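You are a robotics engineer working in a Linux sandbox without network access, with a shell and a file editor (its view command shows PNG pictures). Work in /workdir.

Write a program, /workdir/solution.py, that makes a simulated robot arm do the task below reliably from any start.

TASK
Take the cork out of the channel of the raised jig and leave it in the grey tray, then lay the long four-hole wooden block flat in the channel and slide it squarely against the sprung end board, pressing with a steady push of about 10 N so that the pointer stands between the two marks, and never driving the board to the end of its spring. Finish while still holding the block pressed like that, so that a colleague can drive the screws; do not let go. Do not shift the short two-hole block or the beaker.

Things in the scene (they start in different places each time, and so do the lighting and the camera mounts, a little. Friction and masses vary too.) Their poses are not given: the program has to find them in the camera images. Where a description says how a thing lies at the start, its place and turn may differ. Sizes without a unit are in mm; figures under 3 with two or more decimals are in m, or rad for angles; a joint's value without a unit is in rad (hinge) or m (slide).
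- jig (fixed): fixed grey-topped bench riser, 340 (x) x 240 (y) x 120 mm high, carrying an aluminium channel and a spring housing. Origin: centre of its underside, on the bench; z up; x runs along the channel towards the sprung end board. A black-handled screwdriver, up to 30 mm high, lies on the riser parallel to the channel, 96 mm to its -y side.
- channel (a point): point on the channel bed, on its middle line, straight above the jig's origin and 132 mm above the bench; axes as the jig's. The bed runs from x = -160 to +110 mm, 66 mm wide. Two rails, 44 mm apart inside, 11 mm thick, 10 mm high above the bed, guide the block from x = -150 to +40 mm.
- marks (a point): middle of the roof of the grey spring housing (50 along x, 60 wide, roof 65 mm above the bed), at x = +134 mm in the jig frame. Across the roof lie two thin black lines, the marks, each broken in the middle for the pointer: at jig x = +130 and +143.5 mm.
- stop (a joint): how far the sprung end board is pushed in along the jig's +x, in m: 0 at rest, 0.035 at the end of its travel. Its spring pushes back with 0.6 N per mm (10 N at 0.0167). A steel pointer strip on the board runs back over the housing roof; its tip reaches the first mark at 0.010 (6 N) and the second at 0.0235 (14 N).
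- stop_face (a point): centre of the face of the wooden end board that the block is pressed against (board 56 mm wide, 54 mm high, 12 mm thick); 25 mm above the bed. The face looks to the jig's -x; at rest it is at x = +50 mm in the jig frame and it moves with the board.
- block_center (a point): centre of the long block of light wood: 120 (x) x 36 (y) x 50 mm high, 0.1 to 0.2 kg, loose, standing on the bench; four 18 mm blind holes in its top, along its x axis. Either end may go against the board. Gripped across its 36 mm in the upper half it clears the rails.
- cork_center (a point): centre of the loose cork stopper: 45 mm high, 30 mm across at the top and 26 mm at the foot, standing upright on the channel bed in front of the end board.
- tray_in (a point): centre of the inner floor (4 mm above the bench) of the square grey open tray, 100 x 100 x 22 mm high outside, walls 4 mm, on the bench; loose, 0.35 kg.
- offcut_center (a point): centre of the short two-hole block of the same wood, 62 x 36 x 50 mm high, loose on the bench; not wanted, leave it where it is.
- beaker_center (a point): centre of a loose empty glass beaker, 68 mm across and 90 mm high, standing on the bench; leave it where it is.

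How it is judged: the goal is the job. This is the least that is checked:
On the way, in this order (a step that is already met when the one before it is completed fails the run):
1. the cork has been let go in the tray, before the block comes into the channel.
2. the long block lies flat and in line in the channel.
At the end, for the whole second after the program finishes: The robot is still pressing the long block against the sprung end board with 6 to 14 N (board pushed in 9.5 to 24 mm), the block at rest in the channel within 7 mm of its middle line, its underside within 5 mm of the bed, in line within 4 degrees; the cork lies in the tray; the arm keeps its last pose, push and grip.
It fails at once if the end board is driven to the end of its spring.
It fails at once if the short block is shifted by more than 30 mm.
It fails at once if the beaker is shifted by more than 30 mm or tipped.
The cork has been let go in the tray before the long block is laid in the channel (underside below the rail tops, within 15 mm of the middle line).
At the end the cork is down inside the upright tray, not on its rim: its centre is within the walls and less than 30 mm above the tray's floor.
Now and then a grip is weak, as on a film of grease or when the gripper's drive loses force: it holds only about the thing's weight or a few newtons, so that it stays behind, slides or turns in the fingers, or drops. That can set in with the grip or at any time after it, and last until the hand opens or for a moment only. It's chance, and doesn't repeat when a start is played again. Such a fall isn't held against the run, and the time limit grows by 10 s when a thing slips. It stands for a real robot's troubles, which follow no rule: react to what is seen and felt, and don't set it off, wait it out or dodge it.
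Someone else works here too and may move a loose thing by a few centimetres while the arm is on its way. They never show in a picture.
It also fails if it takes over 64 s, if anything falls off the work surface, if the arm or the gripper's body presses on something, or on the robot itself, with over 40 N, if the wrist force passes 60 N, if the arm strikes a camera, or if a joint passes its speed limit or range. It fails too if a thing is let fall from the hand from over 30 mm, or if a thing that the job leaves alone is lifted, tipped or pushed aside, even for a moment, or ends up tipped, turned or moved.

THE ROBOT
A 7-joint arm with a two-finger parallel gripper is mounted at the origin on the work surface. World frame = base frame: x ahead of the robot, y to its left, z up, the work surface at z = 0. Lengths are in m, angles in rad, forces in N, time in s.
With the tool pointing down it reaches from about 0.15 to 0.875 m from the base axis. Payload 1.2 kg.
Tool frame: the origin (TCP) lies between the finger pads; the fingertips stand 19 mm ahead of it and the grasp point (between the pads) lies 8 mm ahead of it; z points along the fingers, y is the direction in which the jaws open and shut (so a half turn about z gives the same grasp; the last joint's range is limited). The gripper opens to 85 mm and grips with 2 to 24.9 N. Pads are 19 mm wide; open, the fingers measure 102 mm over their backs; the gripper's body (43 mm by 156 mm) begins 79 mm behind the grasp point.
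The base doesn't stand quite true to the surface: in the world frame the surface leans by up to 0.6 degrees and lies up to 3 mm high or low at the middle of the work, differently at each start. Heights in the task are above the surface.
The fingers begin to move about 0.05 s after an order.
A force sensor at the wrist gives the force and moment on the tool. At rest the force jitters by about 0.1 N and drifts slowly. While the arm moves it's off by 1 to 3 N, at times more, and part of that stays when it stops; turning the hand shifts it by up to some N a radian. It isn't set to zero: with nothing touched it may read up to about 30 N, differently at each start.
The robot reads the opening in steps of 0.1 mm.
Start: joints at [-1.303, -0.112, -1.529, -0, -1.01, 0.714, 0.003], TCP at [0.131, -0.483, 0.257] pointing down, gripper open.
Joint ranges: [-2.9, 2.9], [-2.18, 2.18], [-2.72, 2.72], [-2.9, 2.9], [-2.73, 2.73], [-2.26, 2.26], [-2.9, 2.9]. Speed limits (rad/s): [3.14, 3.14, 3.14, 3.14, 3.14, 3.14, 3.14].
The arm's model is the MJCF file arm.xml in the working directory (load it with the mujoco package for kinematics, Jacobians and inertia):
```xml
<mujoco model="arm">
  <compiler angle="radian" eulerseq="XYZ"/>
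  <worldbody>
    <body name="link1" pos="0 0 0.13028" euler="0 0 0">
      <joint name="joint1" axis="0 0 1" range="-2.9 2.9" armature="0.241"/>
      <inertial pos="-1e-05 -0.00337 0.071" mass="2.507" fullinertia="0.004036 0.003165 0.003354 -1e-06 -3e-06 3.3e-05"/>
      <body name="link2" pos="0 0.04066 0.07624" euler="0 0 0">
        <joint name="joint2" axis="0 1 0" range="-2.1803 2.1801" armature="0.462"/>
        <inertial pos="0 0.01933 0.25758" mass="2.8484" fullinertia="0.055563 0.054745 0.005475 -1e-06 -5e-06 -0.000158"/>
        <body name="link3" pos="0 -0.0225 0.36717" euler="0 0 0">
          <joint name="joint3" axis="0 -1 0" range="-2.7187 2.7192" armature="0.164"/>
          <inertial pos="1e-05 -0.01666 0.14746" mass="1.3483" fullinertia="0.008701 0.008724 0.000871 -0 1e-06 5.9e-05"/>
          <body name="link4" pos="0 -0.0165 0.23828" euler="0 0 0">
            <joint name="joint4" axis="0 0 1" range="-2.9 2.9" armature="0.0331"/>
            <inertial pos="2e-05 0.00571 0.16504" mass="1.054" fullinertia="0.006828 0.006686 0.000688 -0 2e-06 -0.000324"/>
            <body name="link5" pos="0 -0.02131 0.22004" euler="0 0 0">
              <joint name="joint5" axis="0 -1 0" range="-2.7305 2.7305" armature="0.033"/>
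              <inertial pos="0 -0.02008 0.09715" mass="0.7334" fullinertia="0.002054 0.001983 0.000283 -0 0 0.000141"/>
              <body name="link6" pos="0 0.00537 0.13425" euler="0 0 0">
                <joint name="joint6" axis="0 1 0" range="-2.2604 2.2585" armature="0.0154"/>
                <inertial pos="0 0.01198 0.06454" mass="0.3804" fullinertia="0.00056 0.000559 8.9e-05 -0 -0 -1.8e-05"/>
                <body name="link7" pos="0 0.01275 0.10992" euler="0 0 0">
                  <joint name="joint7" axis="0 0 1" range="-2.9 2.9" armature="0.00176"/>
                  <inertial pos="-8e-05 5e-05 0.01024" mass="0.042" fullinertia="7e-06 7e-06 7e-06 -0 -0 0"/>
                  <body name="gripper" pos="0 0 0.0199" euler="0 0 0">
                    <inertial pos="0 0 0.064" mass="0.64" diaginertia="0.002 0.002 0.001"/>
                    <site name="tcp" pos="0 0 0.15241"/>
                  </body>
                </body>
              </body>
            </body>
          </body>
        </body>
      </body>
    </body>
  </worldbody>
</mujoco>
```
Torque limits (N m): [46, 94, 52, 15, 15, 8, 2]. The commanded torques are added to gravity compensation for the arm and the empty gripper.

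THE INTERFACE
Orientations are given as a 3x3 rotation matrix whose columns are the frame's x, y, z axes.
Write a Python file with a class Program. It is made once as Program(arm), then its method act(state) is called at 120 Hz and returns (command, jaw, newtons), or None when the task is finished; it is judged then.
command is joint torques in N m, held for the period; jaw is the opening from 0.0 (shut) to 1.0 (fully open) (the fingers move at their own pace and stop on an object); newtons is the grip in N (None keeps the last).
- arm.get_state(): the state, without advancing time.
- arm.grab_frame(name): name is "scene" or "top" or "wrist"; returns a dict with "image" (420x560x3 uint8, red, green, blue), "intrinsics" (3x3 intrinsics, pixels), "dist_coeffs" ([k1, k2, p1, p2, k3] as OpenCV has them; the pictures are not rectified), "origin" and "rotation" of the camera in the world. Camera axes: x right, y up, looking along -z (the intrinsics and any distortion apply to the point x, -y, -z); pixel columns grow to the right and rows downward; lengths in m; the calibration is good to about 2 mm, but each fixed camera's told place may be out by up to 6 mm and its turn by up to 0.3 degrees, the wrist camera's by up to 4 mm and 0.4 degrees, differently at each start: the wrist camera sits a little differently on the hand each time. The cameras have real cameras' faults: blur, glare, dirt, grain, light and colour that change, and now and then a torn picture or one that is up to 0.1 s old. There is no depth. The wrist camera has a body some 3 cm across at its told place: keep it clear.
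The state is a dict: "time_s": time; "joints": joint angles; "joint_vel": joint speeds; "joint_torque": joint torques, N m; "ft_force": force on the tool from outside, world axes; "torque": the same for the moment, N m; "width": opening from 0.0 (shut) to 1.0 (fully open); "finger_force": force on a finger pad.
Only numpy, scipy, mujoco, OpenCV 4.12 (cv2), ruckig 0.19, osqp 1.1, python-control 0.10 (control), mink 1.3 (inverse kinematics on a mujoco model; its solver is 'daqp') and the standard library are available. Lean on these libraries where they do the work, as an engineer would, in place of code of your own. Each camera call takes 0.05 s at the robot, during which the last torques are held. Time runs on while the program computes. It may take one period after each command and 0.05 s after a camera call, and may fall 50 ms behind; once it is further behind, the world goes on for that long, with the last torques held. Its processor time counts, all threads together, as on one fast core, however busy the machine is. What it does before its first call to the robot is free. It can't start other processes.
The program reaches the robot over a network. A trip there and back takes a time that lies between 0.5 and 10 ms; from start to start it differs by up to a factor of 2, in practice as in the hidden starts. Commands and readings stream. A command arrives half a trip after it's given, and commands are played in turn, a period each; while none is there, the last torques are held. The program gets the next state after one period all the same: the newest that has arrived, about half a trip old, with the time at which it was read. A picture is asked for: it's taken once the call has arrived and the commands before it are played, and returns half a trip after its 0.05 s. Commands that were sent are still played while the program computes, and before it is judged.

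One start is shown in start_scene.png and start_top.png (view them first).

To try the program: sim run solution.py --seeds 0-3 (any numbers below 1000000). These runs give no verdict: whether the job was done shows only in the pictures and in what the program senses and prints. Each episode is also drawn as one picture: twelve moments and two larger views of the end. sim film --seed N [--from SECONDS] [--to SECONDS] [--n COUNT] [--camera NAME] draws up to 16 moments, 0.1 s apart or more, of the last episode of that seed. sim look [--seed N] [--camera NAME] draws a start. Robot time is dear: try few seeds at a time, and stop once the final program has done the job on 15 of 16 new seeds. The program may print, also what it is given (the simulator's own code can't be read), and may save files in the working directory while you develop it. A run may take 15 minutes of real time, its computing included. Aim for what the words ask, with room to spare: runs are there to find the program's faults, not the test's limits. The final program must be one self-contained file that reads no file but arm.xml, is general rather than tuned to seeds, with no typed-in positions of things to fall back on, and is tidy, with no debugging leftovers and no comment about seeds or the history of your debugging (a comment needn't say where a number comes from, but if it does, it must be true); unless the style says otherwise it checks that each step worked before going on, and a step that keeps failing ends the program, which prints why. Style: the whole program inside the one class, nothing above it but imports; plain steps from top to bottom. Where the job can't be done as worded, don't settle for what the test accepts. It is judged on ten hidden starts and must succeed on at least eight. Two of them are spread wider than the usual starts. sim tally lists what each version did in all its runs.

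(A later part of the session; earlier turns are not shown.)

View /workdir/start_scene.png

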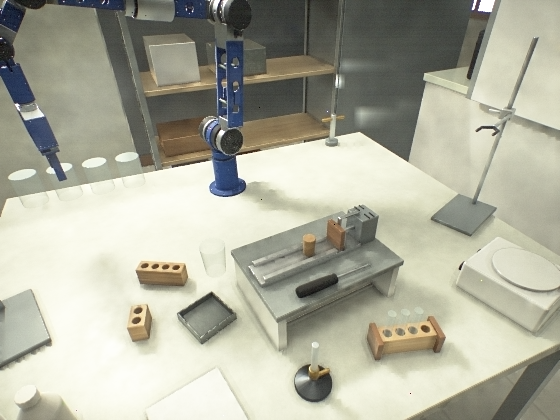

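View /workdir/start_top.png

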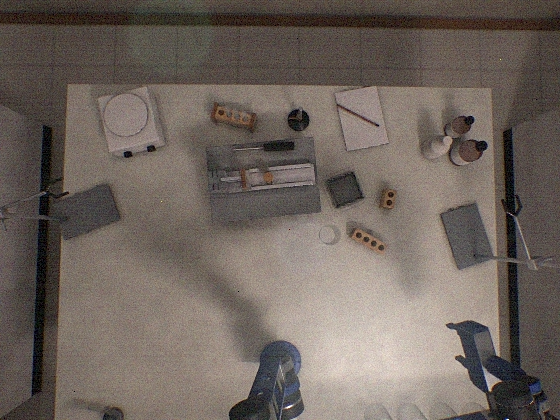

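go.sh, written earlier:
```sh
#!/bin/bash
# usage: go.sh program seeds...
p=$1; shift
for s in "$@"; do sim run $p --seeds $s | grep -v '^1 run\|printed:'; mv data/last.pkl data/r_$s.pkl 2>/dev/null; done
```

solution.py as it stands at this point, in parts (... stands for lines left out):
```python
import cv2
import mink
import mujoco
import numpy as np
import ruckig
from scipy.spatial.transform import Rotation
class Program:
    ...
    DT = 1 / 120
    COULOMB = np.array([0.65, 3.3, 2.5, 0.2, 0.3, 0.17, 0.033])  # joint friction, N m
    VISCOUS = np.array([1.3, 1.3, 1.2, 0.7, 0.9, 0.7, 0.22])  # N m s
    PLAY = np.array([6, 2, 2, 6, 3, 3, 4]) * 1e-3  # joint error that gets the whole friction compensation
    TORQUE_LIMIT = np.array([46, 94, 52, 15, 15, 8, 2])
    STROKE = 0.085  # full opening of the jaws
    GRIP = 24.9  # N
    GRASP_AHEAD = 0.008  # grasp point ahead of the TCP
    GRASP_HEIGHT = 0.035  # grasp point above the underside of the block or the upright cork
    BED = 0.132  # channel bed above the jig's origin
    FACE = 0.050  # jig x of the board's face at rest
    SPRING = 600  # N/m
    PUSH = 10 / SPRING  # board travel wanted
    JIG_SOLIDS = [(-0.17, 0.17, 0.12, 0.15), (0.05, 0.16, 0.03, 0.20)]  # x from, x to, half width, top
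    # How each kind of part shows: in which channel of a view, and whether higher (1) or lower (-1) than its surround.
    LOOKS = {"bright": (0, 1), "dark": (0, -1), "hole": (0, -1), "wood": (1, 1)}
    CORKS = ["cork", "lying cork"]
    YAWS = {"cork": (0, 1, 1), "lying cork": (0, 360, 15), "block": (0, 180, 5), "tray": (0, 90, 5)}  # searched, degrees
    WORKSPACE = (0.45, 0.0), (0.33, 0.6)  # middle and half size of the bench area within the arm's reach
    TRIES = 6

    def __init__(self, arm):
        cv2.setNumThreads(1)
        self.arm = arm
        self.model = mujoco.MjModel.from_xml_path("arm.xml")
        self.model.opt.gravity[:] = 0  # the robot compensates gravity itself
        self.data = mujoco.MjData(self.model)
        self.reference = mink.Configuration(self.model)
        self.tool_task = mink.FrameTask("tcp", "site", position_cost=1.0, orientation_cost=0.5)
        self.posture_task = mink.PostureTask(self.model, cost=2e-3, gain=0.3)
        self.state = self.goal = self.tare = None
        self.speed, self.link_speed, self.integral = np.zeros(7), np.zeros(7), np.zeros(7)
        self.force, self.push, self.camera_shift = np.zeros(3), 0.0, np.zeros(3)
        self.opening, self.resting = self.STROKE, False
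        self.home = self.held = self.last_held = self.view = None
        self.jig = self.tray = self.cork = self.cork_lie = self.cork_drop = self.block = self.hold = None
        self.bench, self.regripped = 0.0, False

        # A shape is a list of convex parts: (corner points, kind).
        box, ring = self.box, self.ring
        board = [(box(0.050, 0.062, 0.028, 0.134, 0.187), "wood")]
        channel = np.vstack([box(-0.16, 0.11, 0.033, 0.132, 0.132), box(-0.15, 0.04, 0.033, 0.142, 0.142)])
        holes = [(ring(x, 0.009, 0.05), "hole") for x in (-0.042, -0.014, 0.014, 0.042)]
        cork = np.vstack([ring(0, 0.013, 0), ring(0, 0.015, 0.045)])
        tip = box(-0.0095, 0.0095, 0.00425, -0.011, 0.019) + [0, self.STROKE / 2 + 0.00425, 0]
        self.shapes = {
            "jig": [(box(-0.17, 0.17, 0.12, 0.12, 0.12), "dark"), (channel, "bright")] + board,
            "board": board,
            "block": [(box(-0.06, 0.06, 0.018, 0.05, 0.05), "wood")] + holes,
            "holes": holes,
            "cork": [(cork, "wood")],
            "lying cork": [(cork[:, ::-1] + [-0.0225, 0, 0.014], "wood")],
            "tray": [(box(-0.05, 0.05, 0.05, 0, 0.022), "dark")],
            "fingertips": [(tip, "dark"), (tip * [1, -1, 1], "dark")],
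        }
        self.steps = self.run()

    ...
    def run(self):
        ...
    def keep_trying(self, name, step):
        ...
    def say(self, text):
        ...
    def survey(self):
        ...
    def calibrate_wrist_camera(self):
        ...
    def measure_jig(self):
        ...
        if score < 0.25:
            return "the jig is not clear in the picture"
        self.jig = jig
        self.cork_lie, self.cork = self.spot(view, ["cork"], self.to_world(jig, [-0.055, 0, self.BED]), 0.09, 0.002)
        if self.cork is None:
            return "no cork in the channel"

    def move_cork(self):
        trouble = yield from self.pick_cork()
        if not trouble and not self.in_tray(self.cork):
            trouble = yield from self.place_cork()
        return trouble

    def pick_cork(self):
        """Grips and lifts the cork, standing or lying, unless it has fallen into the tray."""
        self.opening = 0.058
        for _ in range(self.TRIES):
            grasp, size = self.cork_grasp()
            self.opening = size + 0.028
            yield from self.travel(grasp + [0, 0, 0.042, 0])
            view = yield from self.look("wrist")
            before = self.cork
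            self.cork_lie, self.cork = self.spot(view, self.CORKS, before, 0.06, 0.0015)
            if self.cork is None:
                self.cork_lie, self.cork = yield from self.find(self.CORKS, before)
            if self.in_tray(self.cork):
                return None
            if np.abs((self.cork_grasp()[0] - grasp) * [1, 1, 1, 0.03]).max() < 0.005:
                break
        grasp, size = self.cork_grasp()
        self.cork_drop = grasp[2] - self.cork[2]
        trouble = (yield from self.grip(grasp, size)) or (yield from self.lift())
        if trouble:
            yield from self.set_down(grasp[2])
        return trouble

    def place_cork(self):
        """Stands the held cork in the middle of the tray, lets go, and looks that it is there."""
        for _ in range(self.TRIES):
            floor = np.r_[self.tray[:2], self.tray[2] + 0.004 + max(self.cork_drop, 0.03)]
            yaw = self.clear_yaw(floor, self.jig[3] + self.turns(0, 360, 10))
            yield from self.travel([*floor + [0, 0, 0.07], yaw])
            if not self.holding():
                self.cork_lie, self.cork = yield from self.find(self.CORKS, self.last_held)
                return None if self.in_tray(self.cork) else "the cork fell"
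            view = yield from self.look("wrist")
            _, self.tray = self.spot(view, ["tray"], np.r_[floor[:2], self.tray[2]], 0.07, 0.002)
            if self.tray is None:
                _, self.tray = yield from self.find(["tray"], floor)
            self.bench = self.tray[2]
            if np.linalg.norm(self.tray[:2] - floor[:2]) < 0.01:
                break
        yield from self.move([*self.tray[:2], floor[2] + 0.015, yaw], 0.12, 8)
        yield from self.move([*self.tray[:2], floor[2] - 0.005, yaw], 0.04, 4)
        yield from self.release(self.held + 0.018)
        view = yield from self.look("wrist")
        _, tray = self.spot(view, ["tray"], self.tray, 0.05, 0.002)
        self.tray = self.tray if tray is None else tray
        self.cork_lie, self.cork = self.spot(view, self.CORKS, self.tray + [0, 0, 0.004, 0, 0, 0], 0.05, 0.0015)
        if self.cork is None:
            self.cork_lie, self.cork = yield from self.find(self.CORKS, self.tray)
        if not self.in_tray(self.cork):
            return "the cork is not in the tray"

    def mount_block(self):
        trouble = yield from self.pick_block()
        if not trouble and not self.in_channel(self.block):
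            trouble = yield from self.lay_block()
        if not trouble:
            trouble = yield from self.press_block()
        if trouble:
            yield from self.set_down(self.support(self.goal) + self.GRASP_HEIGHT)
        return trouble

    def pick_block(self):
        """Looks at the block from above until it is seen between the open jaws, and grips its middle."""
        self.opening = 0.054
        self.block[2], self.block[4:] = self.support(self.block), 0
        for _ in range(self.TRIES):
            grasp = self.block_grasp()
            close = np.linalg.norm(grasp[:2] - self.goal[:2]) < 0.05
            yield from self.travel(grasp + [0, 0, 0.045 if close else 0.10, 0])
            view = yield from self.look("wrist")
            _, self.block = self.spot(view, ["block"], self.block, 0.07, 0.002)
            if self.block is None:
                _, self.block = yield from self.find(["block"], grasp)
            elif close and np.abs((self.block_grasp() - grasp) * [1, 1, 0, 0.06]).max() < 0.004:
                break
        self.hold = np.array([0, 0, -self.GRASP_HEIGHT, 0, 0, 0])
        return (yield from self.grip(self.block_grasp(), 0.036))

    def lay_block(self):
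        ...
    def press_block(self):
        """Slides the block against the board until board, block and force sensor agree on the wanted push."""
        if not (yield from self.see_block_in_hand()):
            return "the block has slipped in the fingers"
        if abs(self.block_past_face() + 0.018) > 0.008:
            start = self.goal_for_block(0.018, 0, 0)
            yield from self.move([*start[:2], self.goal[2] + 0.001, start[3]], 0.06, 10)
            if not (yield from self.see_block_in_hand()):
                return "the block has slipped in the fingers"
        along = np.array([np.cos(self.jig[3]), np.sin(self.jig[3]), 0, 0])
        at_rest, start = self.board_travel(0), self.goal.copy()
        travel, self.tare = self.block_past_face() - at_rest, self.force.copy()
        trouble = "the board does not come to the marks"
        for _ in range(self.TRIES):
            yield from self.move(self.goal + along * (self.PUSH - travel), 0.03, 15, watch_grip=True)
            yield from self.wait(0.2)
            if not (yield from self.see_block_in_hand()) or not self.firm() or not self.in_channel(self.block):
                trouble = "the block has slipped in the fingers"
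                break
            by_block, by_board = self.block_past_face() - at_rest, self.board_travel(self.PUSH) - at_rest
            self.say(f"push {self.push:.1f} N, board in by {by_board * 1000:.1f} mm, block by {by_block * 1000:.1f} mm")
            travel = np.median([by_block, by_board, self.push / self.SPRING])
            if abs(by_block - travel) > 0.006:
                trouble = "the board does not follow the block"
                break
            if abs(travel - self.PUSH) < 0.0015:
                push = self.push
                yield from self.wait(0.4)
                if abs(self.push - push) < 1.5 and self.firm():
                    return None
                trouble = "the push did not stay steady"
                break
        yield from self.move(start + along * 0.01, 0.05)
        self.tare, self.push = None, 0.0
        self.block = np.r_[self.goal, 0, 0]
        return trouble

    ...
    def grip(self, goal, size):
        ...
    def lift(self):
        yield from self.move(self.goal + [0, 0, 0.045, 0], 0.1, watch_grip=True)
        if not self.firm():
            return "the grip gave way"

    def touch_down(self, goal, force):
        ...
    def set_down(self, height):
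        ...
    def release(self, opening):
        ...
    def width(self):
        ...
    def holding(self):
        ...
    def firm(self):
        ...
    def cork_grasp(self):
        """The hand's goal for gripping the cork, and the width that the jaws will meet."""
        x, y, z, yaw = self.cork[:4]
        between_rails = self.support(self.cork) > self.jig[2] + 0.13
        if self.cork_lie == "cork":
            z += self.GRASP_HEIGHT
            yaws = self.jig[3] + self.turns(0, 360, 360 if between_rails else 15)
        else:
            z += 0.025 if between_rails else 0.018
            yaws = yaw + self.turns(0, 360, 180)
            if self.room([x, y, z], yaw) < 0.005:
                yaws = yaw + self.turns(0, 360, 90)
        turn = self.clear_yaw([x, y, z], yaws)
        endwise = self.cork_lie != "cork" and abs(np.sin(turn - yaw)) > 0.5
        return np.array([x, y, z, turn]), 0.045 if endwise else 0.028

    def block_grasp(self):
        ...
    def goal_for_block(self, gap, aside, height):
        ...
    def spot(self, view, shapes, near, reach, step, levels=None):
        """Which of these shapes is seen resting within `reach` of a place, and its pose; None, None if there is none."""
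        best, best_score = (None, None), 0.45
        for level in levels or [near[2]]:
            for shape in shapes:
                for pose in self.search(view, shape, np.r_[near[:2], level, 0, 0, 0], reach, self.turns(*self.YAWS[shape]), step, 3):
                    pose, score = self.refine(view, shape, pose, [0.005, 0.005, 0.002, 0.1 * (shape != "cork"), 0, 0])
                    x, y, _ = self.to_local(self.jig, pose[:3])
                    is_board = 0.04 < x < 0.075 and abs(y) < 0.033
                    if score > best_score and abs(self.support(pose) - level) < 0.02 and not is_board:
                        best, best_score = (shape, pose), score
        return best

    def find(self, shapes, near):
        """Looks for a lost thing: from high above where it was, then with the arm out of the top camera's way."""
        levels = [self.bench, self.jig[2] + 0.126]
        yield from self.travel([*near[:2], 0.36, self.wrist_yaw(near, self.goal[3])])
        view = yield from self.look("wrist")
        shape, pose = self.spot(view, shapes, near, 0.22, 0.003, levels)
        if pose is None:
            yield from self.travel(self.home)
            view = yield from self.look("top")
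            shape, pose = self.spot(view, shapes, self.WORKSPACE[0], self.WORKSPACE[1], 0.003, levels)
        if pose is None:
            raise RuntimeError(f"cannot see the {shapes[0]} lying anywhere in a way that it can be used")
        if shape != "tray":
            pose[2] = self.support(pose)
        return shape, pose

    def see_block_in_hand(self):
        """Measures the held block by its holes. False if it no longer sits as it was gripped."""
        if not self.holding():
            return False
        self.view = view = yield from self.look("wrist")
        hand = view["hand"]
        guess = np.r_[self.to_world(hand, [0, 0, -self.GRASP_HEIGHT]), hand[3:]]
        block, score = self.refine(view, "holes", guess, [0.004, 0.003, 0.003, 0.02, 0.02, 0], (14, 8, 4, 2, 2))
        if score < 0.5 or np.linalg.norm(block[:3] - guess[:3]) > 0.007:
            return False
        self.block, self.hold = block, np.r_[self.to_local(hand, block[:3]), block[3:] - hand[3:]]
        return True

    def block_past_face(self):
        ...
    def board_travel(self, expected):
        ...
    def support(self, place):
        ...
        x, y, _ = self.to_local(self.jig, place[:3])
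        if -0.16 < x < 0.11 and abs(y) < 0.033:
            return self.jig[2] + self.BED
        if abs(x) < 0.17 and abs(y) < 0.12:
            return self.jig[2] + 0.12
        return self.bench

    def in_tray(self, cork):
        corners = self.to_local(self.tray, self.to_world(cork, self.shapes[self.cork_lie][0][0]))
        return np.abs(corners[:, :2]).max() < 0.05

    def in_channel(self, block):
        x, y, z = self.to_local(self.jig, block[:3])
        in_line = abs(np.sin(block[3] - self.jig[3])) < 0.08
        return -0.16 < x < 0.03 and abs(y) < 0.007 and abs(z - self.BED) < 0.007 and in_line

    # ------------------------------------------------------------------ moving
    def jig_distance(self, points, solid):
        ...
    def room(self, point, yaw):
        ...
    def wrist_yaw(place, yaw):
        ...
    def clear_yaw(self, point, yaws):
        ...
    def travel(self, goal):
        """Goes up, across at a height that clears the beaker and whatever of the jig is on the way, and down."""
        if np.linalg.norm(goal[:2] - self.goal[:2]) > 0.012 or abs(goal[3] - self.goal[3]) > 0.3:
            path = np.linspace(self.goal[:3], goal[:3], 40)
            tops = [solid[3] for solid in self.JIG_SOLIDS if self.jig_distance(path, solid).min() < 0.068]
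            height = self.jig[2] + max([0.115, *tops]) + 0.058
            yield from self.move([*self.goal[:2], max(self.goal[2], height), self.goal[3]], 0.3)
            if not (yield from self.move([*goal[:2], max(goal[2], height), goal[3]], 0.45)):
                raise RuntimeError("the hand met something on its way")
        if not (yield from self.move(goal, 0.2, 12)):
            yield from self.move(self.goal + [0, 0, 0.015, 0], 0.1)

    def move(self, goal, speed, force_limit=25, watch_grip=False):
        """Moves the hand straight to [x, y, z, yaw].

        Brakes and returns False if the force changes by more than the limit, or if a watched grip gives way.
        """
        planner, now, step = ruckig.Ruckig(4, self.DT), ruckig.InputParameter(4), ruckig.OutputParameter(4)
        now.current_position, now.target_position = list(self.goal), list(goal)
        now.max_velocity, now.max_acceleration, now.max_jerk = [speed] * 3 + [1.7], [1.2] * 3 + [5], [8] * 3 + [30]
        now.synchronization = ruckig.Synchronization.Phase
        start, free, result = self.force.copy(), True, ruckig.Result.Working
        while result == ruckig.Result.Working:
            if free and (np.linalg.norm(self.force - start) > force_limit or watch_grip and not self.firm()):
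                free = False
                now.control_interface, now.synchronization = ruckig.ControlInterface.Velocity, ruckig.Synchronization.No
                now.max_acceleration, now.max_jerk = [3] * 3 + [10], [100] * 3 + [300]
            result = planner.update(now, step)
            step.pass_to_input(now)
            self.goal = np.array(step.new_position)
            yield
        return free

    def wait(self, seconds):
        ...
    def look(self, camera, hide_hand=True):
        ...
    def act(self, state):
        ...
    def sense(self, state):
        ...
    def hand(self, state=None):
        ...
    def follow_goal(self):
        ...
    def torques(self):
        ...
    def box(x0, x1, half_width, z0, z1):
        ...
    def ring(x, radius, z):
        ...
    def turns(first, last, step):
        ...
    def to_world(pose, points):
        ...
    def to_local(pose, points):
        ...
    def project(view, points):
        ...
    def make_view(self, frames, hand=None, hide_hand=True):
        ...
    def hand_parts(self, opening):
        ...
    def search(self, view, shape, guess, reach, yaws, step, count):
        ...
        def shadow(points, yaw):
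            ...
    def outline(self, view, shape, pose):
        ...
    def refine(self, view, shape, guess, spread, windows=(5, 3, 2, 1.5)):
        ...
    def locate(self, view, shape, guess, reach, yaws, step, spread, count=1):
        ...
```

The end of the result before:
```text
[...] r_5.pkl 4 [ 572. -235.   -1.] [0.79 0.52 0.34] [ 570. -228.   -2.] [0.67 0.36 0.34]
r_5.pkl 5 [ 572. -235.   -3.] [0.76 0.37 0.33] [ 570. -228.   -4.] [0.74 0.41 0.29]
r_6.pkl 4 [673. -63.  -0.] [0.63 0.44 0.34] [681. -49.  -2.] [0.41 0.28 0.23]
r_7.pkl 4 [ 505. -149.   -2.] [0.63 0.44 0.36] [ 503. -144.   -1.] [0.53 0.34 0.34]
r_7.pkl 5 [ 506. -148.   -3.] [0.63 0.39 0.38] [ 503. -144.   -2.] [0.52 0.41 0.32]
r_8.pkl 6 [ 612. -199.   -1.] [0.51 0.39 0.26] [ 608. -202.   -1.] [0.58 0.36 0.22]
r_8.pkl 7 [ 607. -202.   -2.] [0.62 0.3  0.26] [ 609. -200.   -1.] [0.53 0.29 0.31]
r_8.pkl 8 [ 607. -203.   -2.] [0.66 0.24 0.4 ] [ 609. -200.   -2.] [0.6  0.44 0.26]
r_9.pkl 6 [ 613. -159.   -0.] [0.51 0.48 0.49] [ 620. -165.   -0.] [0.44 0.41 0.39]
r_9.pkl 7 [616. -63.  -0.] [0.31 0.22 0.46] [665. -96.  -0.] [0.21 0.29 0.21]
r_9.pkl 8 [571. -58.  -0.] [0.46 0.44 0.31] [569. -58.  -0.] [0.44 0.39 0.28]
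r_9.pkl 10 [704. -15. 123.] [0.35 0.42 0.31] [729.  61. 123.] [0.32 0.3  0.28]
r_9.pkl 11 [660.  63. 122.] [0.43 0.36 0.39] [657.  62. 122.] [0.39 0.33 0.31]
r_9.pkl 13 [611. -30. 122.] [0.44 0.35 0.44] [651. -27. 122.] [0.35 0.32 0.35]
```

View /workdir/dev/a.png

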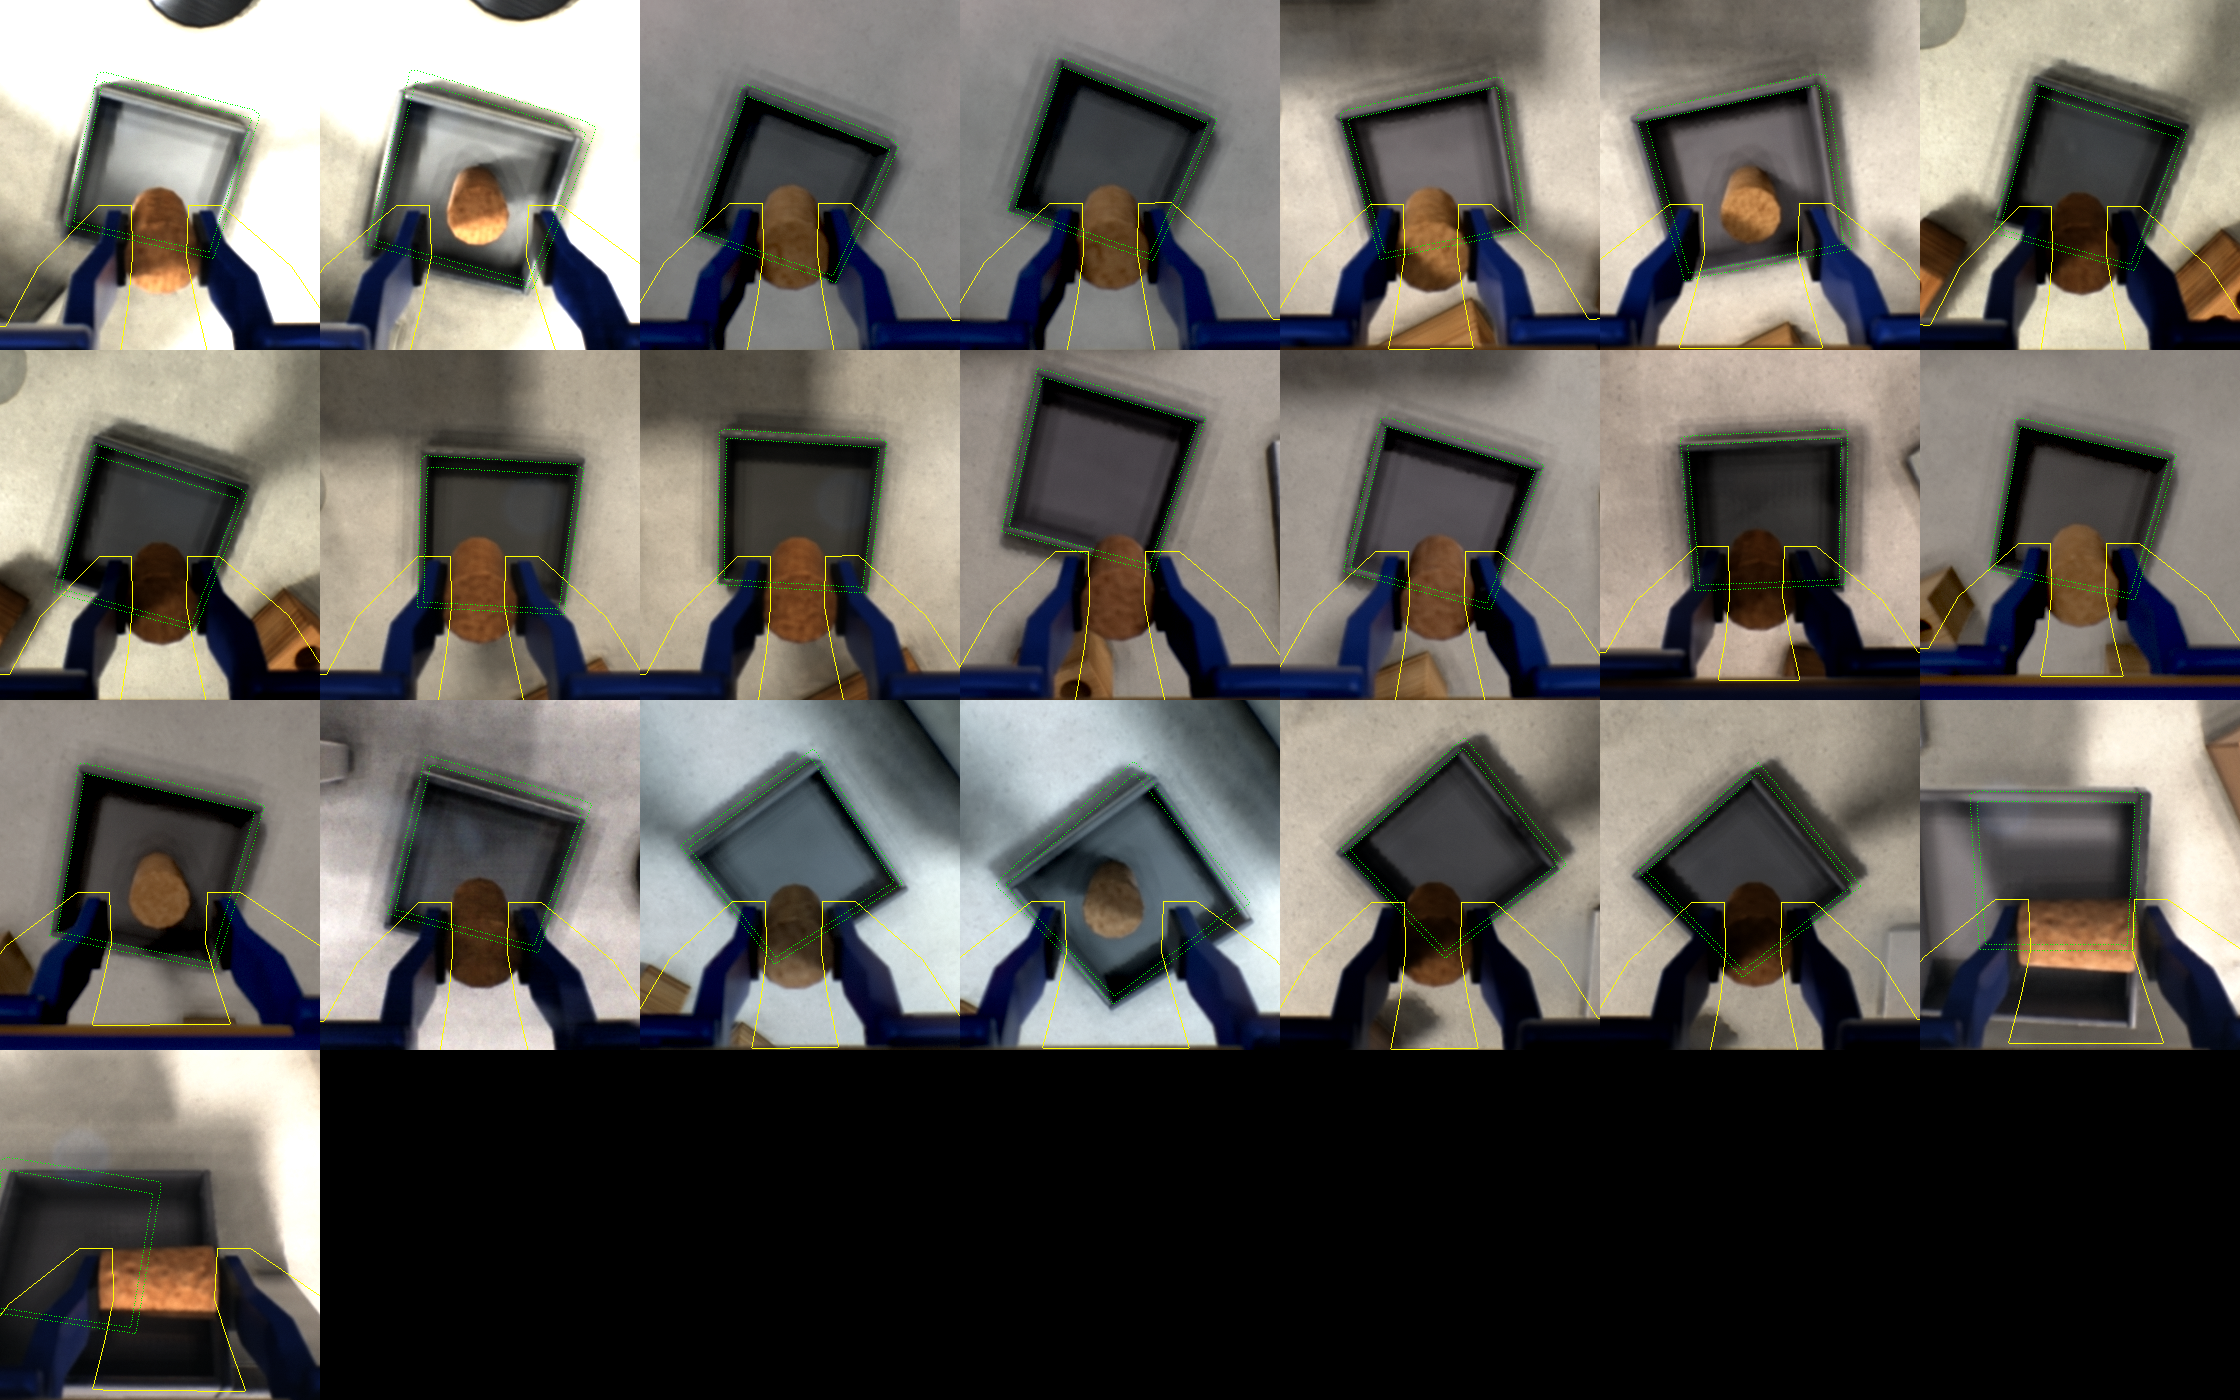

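```bash
cd /workdir; python - <<'E'
s=open('solution.py').read()
def R(a,b):
    global s
    assert s.count(a)==1,a
    s=s.replace(a,b)
a=s.index("    def move_cork(self):");b=s.index("    def mount_block")
s=s[:a]+'''    def move_cork(self):
        trouble = yield from self.approach_cork()
        if trouble or self.cork_in_tray():
            return trouble
        grasp, size = self.cork_grasp()
        trouble = (yield from self.grip(grasp, size)) or (yield from self.lift())
        if trouble:
            yield from self.set_down(grasp[2])
            return trouble
        return (yield from self.place_cork(grasp[2] - self.cork[2]))

    def approach_cork(self):
        """Looks at the cork, standing or lying, until the open jaws are right above it or it is seen in the tray."""
        for _ in range(self.TRIES):
            grasp, size = self.cork_grasp()
            self.opening, self.held = size + 0.028, None
            yield from self.travel(grasp + [0, 0, 0.042, 0])
            seen = yield from self.see_cork(self.cork)
            if seen and (self.cork_in_tray() or np.abs((self.cork_grasp()[0] - grasp) * [1, 1, 1, 0.03]).max() < 0.005):
                return None
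        return "cannot get the jaws over the cork"

    def place_cork(self, grasp_height):
        """Stands the held cork in the middle of the tray, lets go, and looks that it is there."""
        for _ in range(self.TRIES):
            floor = np.r_[self.tray[:2], self.bench + 0.004 + max(grasp_height, 0.03)]
            yaw = self.clear_yaw(floor, self.goal[3] + self.turns(0, 360, 10))
            yield from self.travel([*floor + [0, 0, 0.07], yaw])
            if not self.holding():
                self.opening, self.held = self.STROKE, None
                self.cork_lie, self.cork = yield from self.find(self.CORKS, self.last_held)
                return "the cork fell"
            view = yield from self.look("wrist")
            _, self.tray = self.spot(view, ["tray"], self.tray, 0.07, 0.002)
            if self.tray is None:
                _, self.tray = yield from self.find(["tray"], floor)
            elif np.linalg.norm(self.tray[:2] - floor[:2]) < 0.015:
                break
        else:
            raise RuntimeError("cannot get the cork over the tray")
        self.bench = self.tray[2]
        yield from self.move([*self.tray[:2], floor[2] + 0.015, yaw], 0.12, 8)
        yield from self.move([*self.tray[:2], floor[2] - 0.006, yaw], 0.04, 4)
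        yield from self.release(self.held + 0.018)
        if not (yield from self.see_cork(self.tray + [0, 0, 0.004, 0, 0, 0])) or not self.cork_in_tray():
            return "the cork is not seen in the tray"

'''+s[b:]
R('''                break
        self.hold = np.array''','''                break
        else:
            return "cannot get the jaws over the block"
        self.hold = np.array''')
R('''    def see_block_in_hand(self):''','''    def see_cork(self, near):
        """Measures the cork, and the tray if it is in view. False if the cork had to be searched for elsewhere."""
        view = yield from self.look("wrist")
        if np.linalg.norm(self.tray[:2] - near[:2]) < 0.08:
            _, tray = self.spot(view, ["tray"], self.tray, 0.05, 0.002)
            self.tray = self.tray if tray is None else tray
        self.cork_lie, self.cork = self.spot(view, self.CORKS, near, 0.06, 0.0015)
        if self.cork is not None:
            return True
        self.cork_lie, self.cork = yield from self.find(self.CORKS, near)
        return False

    def see_block_in_hand(self):''')
a=s.index("    def in_tray(");b=s.index("    def in_channel")
s=s[:a]+'''    def cork_in_tray(self):
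        return np.abs(self.to_local(self.tray, self.cork[:3])[:2]).max() < 0.04

'''+s[b:]
R("        best, best_score = (None, None), 0.45\n","        best, best_score = (None, None), self.SURE[shapes[0]] + (0 if \"hand\" in view else 0.12)\n")
R("    WORKSPACE =",'    SURE = {"cork": 0.45, "block": 0.6, "tray": 0.48}  # least fit score in a wrist picture; the coarser top one needs more\n    WORKSPACE =')
R("levels = [self.bench, self.jig[2] + 0.126]",'levels = [self.bench] if shapes == ["tray"] else [self.bench, self.jig[2] + 0.126]')
R("self.cork_lie = self.cork_drop =","self.cork_lie =")
R("""            if not (yield from self.move([*goal[:2], max(goal[2], height), goal[3]], 0.45)):
                raise""","""            across = [*goal[:2], max(goal[2], height), goal[3]]
            # Should the grip give way, stop at once: a thing that drops from a still hand is less apt to tumble.
            arrived = yield from self.move(across, 0.45, watch_grip=self.firm())
            if not arrived and not self.firm():
                yield from self.wait(0.3)
                arrived = not self.holding() or (yield from self.move(across, 0.3))
                if not self.holding():
                    return
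            if not arrived:
                raise""")
R("[speed] * 3 + [1.7]","[speed] * 3 + [1.5]")
open('solution.py','w').write(s)
E
sed -n '/def travel/,/def move/p' solution.py
```

```text
    def travel(self, goal):
        """Goes up, across at a height that clears the beaker and whatever of the jig is on the way, and down."""
        if np.linalg.norm(goal[:2] - self.goal[:2]) > 0.012 or abs(goal[3] - self.goal[3]) > 0.3:
            path = np.linspace(self.goal[:3], goal[:3], 40)
            tops = [solid[3] for solid in self.JIG_SOLIDS if self.jig_distance(path, solid).min() < 0.068]
            height = self.jig[2] + max([0.115, *tops]) + 0.058
            yield from self.move([*self.goal[:2], max(self.goal[2], height), self.goal[3]], 0.3)
            across = [*goal[:2], max(goal[2], height), goal[3]]
            # Should the grip give way, stop at once: a thing that drops from a still hand is less apt to tumble.
            arrived = yield from self.move(across, 0.45, watch_grip=self.firm())
            if not arrived and not self.firm():
                yield from self.wait(0.3)
                arrived = not self.holding() or (yield from self.move(across, 0.3))
                if not self.holding():
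                    return
            if not arrived:
                raise RuntimeError("the hand met something on its way")
        if not (yield from self.move(goal, 0.2, 12)):
            yield from self.move(self.goal + [0, 0, 0.015, 0], 0.1)

    def move(self, goal, speed, force_limit=25, watch_grip=False):
```

```bash
cd /workdir; python - <<'E'
s=open('solution.py').read()
def R(a,b):
    global s
    assert s.count(a)==1,a
    s=s.replace(a,b)
a=s.index("            # Should the grip");b=s.index("            if not arrived:\n")
s=s[:a]+'''            # Should the grip give way, brake and go on slowly: a thing that drops at speed tumbles.
            arrived = yield from self.move(across, 0.45, 20, self.firm if self.firm() else None)
            if not arrived and self.holding():
                arrived = yield from self.move(across, 0.2, 12, self.holding)
            if self.held and not self.holding():
                return
'''+s[b:]
R("force_limit=25, watch_grip=False","force_limit=25, condition=None")
R("or if a watched grip gives way","or if the condition stops being true")
R("or watch_grip and not self.firm()","or condition and not condition()")
R("0.03, 15, watch_grip=True","0.03, 15, self.firm")
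R("0.1, watch_grip=True","0.1, condition=self.firm")
open('solution.py','w').write(s)
E
sed -i "s/            print('shift'.*/            pass/" dev/dbg.py
dev/go.sh dev/dbg.py 12 13 14 15 16 17 18 19 20 21 22 23 | grep -v 'survey the bench: done\|camera: done\|jig: done\|drawn'
```

```text
seed 12: ran (31.02 s, 0.53 s of it while the program computed)
  peaks (forces smoothed over 0.04 s; joint_speed as a share of its limit): {'wrist_N': 11.03, 'joint_speed': 0.56}
      7.8 s  put the cork in the tray: the grip gave way
     14.9 s  put the cork in the tray: done
     28.4 s  push 9.5 N, board in by 14.1 mm, block by 14.5 mm
     29.2 s  push 10.8 N, board in by 16.4 mm, block by 16.8 mm
     29.7 s  press the block against the board: done
seed 13: ran (29.27 s, 0.46 s of it while the program computed)
  peaks (forces smoothed over 0.04 s; joint_speed as a share of its limit): {'wrist_N': 11.74, 'joint_speed': 0.33}; upsets: ['tray was moved 32 mm at 5.3 s']
     13.4 s  put the cork in the tray: done
     26.7 s  push 9.1 N, board in by 14.0 mm, block by 14.3 mm
     27.4 s  push 10.9 N, board in by 16.6 mm, block by 16.9 mm
     28.0 s  press the block against the board: done
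seed 14: ran (28.05 s, 0.47 s of it while the program computed)
  peaks (forces smoothed over 0.04 s; joint_speed as a share of its limit): {'wrist_N': 12.37, 'joint_speed': 0.4}
     12.3 s  put the cork in the tray: done
     25.5 s  push 11.0 N, board in by 14.1 mm, block by 14.8 mm
     26.2 s  push 11.8 N, board in by 16.1 mm, block by 16.8 mm
     26.8 s  press the block against the board: done
seed 15: ran (27.24 s, 0.6 s of it while the program computed)
  peaks (forces smoothed over 0.04 s; joint_speed as a share of its limit): {'wrist_N': 11.88, 'joint_speed': 0.46}
     11.8 s  put the cork in the tray: done
     24.7 s  push 9.2 N, board in by 14.1 mm, block by 14.6 mm
     25.4 s  push 11.0 N, board in by 16.4 mm, block by 16.9 mm
     25.9 s  press the block against the board: done
seed 16: ran (29.45 s, 0.57 s of it while the program computed)
  peaks (forces smoothed over 0.04 s; joint_speed as a share of its limit): {'wrist_N': 11.73, 'joint_speed': 0.46}; upsets: ['tray was moved 20 mm at 7.7 s']
     13.8 s  put the cork in the tray: done
     26.9 s  push 9.8 N, board in by 14.7 mm, block by 15.1 mm
     27.6 s  push 11.6 N, board in by 16.8 mm, block by 17.2 mm
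     28.1 s  press the block against the board: done
seed 17: ran (27.9 s, 0.49 s of it while the program computed)
  peaks (forces smoothed over 0.04 s; joint_speed as a share of its limit): {'wrist_N': 13.27, 'joint_speed': 0.38}
     11.8 s  put the cork in the tray: done
     25.3 s  push 11.2 N, board in by 14.1 mm, block by 14.6 mm
     26.1 s  push 12.4 N, board in by 16.3 mm, block by 16.8 mm
     26.6 s  press the block against the board: done
seed 18: ran (30.93 s, 0.53 s of it while the program computed)
  peaks (forces smoothed over 0.04 s; joint_speed as a share of its limit): {'wrist_N': 11.58, 'joint_speed': 0.52}; upsets: ['tray was moved 35 mm at 9.4 s']
     14.8 s  put the cork in the tray: done
     28.4 s  push 9.0 N, board in by 13.3 mm, block by 15.0 mm
     29.1 s  push 10.9 N, board in by 15.5 mm, block by 17.1 mm
     29.6 s  press the block against the board: done
seed 19: ran (26.78 s, 0.52 s of it while the program computed)
  peaks (forces smoothed over 0.04 s; joint_speed as a share of its limit): {'wrist_N': 12.45, 'joint_speed': 0.45}
     11.7 s  put the cork in the tray: done
     24.2 s  push 9.8 N, board in by 12.3 mm, block by 14.0 mm
     24.9 s  push 11.6 N, board in by 14.9 mm, block by 16.8 mm
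     25.5 s  press the block against the board: done
seed 20: ran (29.72 s, 0.46 s of it while the program computed)
  peaks (forces smoothed over 0.04 s; joint_speed as a share of its limit): {'wrist_N': 11.02, 'joint_speed': 0.45}; upsets: ['tray was moved 26 mm at 8.0 s']
     14.2 s  put the cork in the tray: done
     27.1 s  push 9.3 N, board in by 13.6 mm, block by 14.7 mm
     27.9 s  push 10.5 N, board in by 15.9 mm, block by 16.9 mm
     28.4 s  press the block against the board: done
seed 21: ran (28.75 s, 0.48 s of it while the program computed)
  peaks (forces smoothed over 0.04 s; joint_speed as a share of its limit): {'wrist_N': 11.14, 'joint_speed': 0.43}
     12.1 s  put the cork in the tray: done
     26.1 s  push 9.2 N, board in by 13.3 mm, block by 13.6 mm
     26.9 s  push 11.4 N, board in by 16.7 mm, block by 17.1 mm
     27.4 s  press the block against the board: done
seed 22: ran (27.43 s, 0.52 s of it while the program computed)
  peaks (forces smoothed over 0.04 s; joint_speed as a share of its limit): {'wrist_N': 11.68, 'joint_speed': 0.34}
     12.0 s  put the cork in the tray: done
     24.9 s  push 9.5 N, board in by 14.1 mm, block by 14.7 mm
     25.6 s  push 11.1 N, board in by 16.3 mm, block by 16.9 mm
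     26.1 s  press the block against the board: done
seed 23: ran (31.03 s, 0.51 s of it while the program computed)
  peaks (forces smoothed over 0.04 s; joint_speed as a share of its limit): {'wrist_N': 10.95, 'joint_speed': 0.6}; upsets: ['tray was moved 27 mm at 7.6 s']
     14.8 s  put the cork in the tray: done
     28.4 s  push 9.0 N, board in by 13.3 mm, block by 13.5 mm
     29.2 s  push 11.1 N, board in by 16.9 mm, block by 17.0 mm
     29.7 s  press the block against the board: done
```

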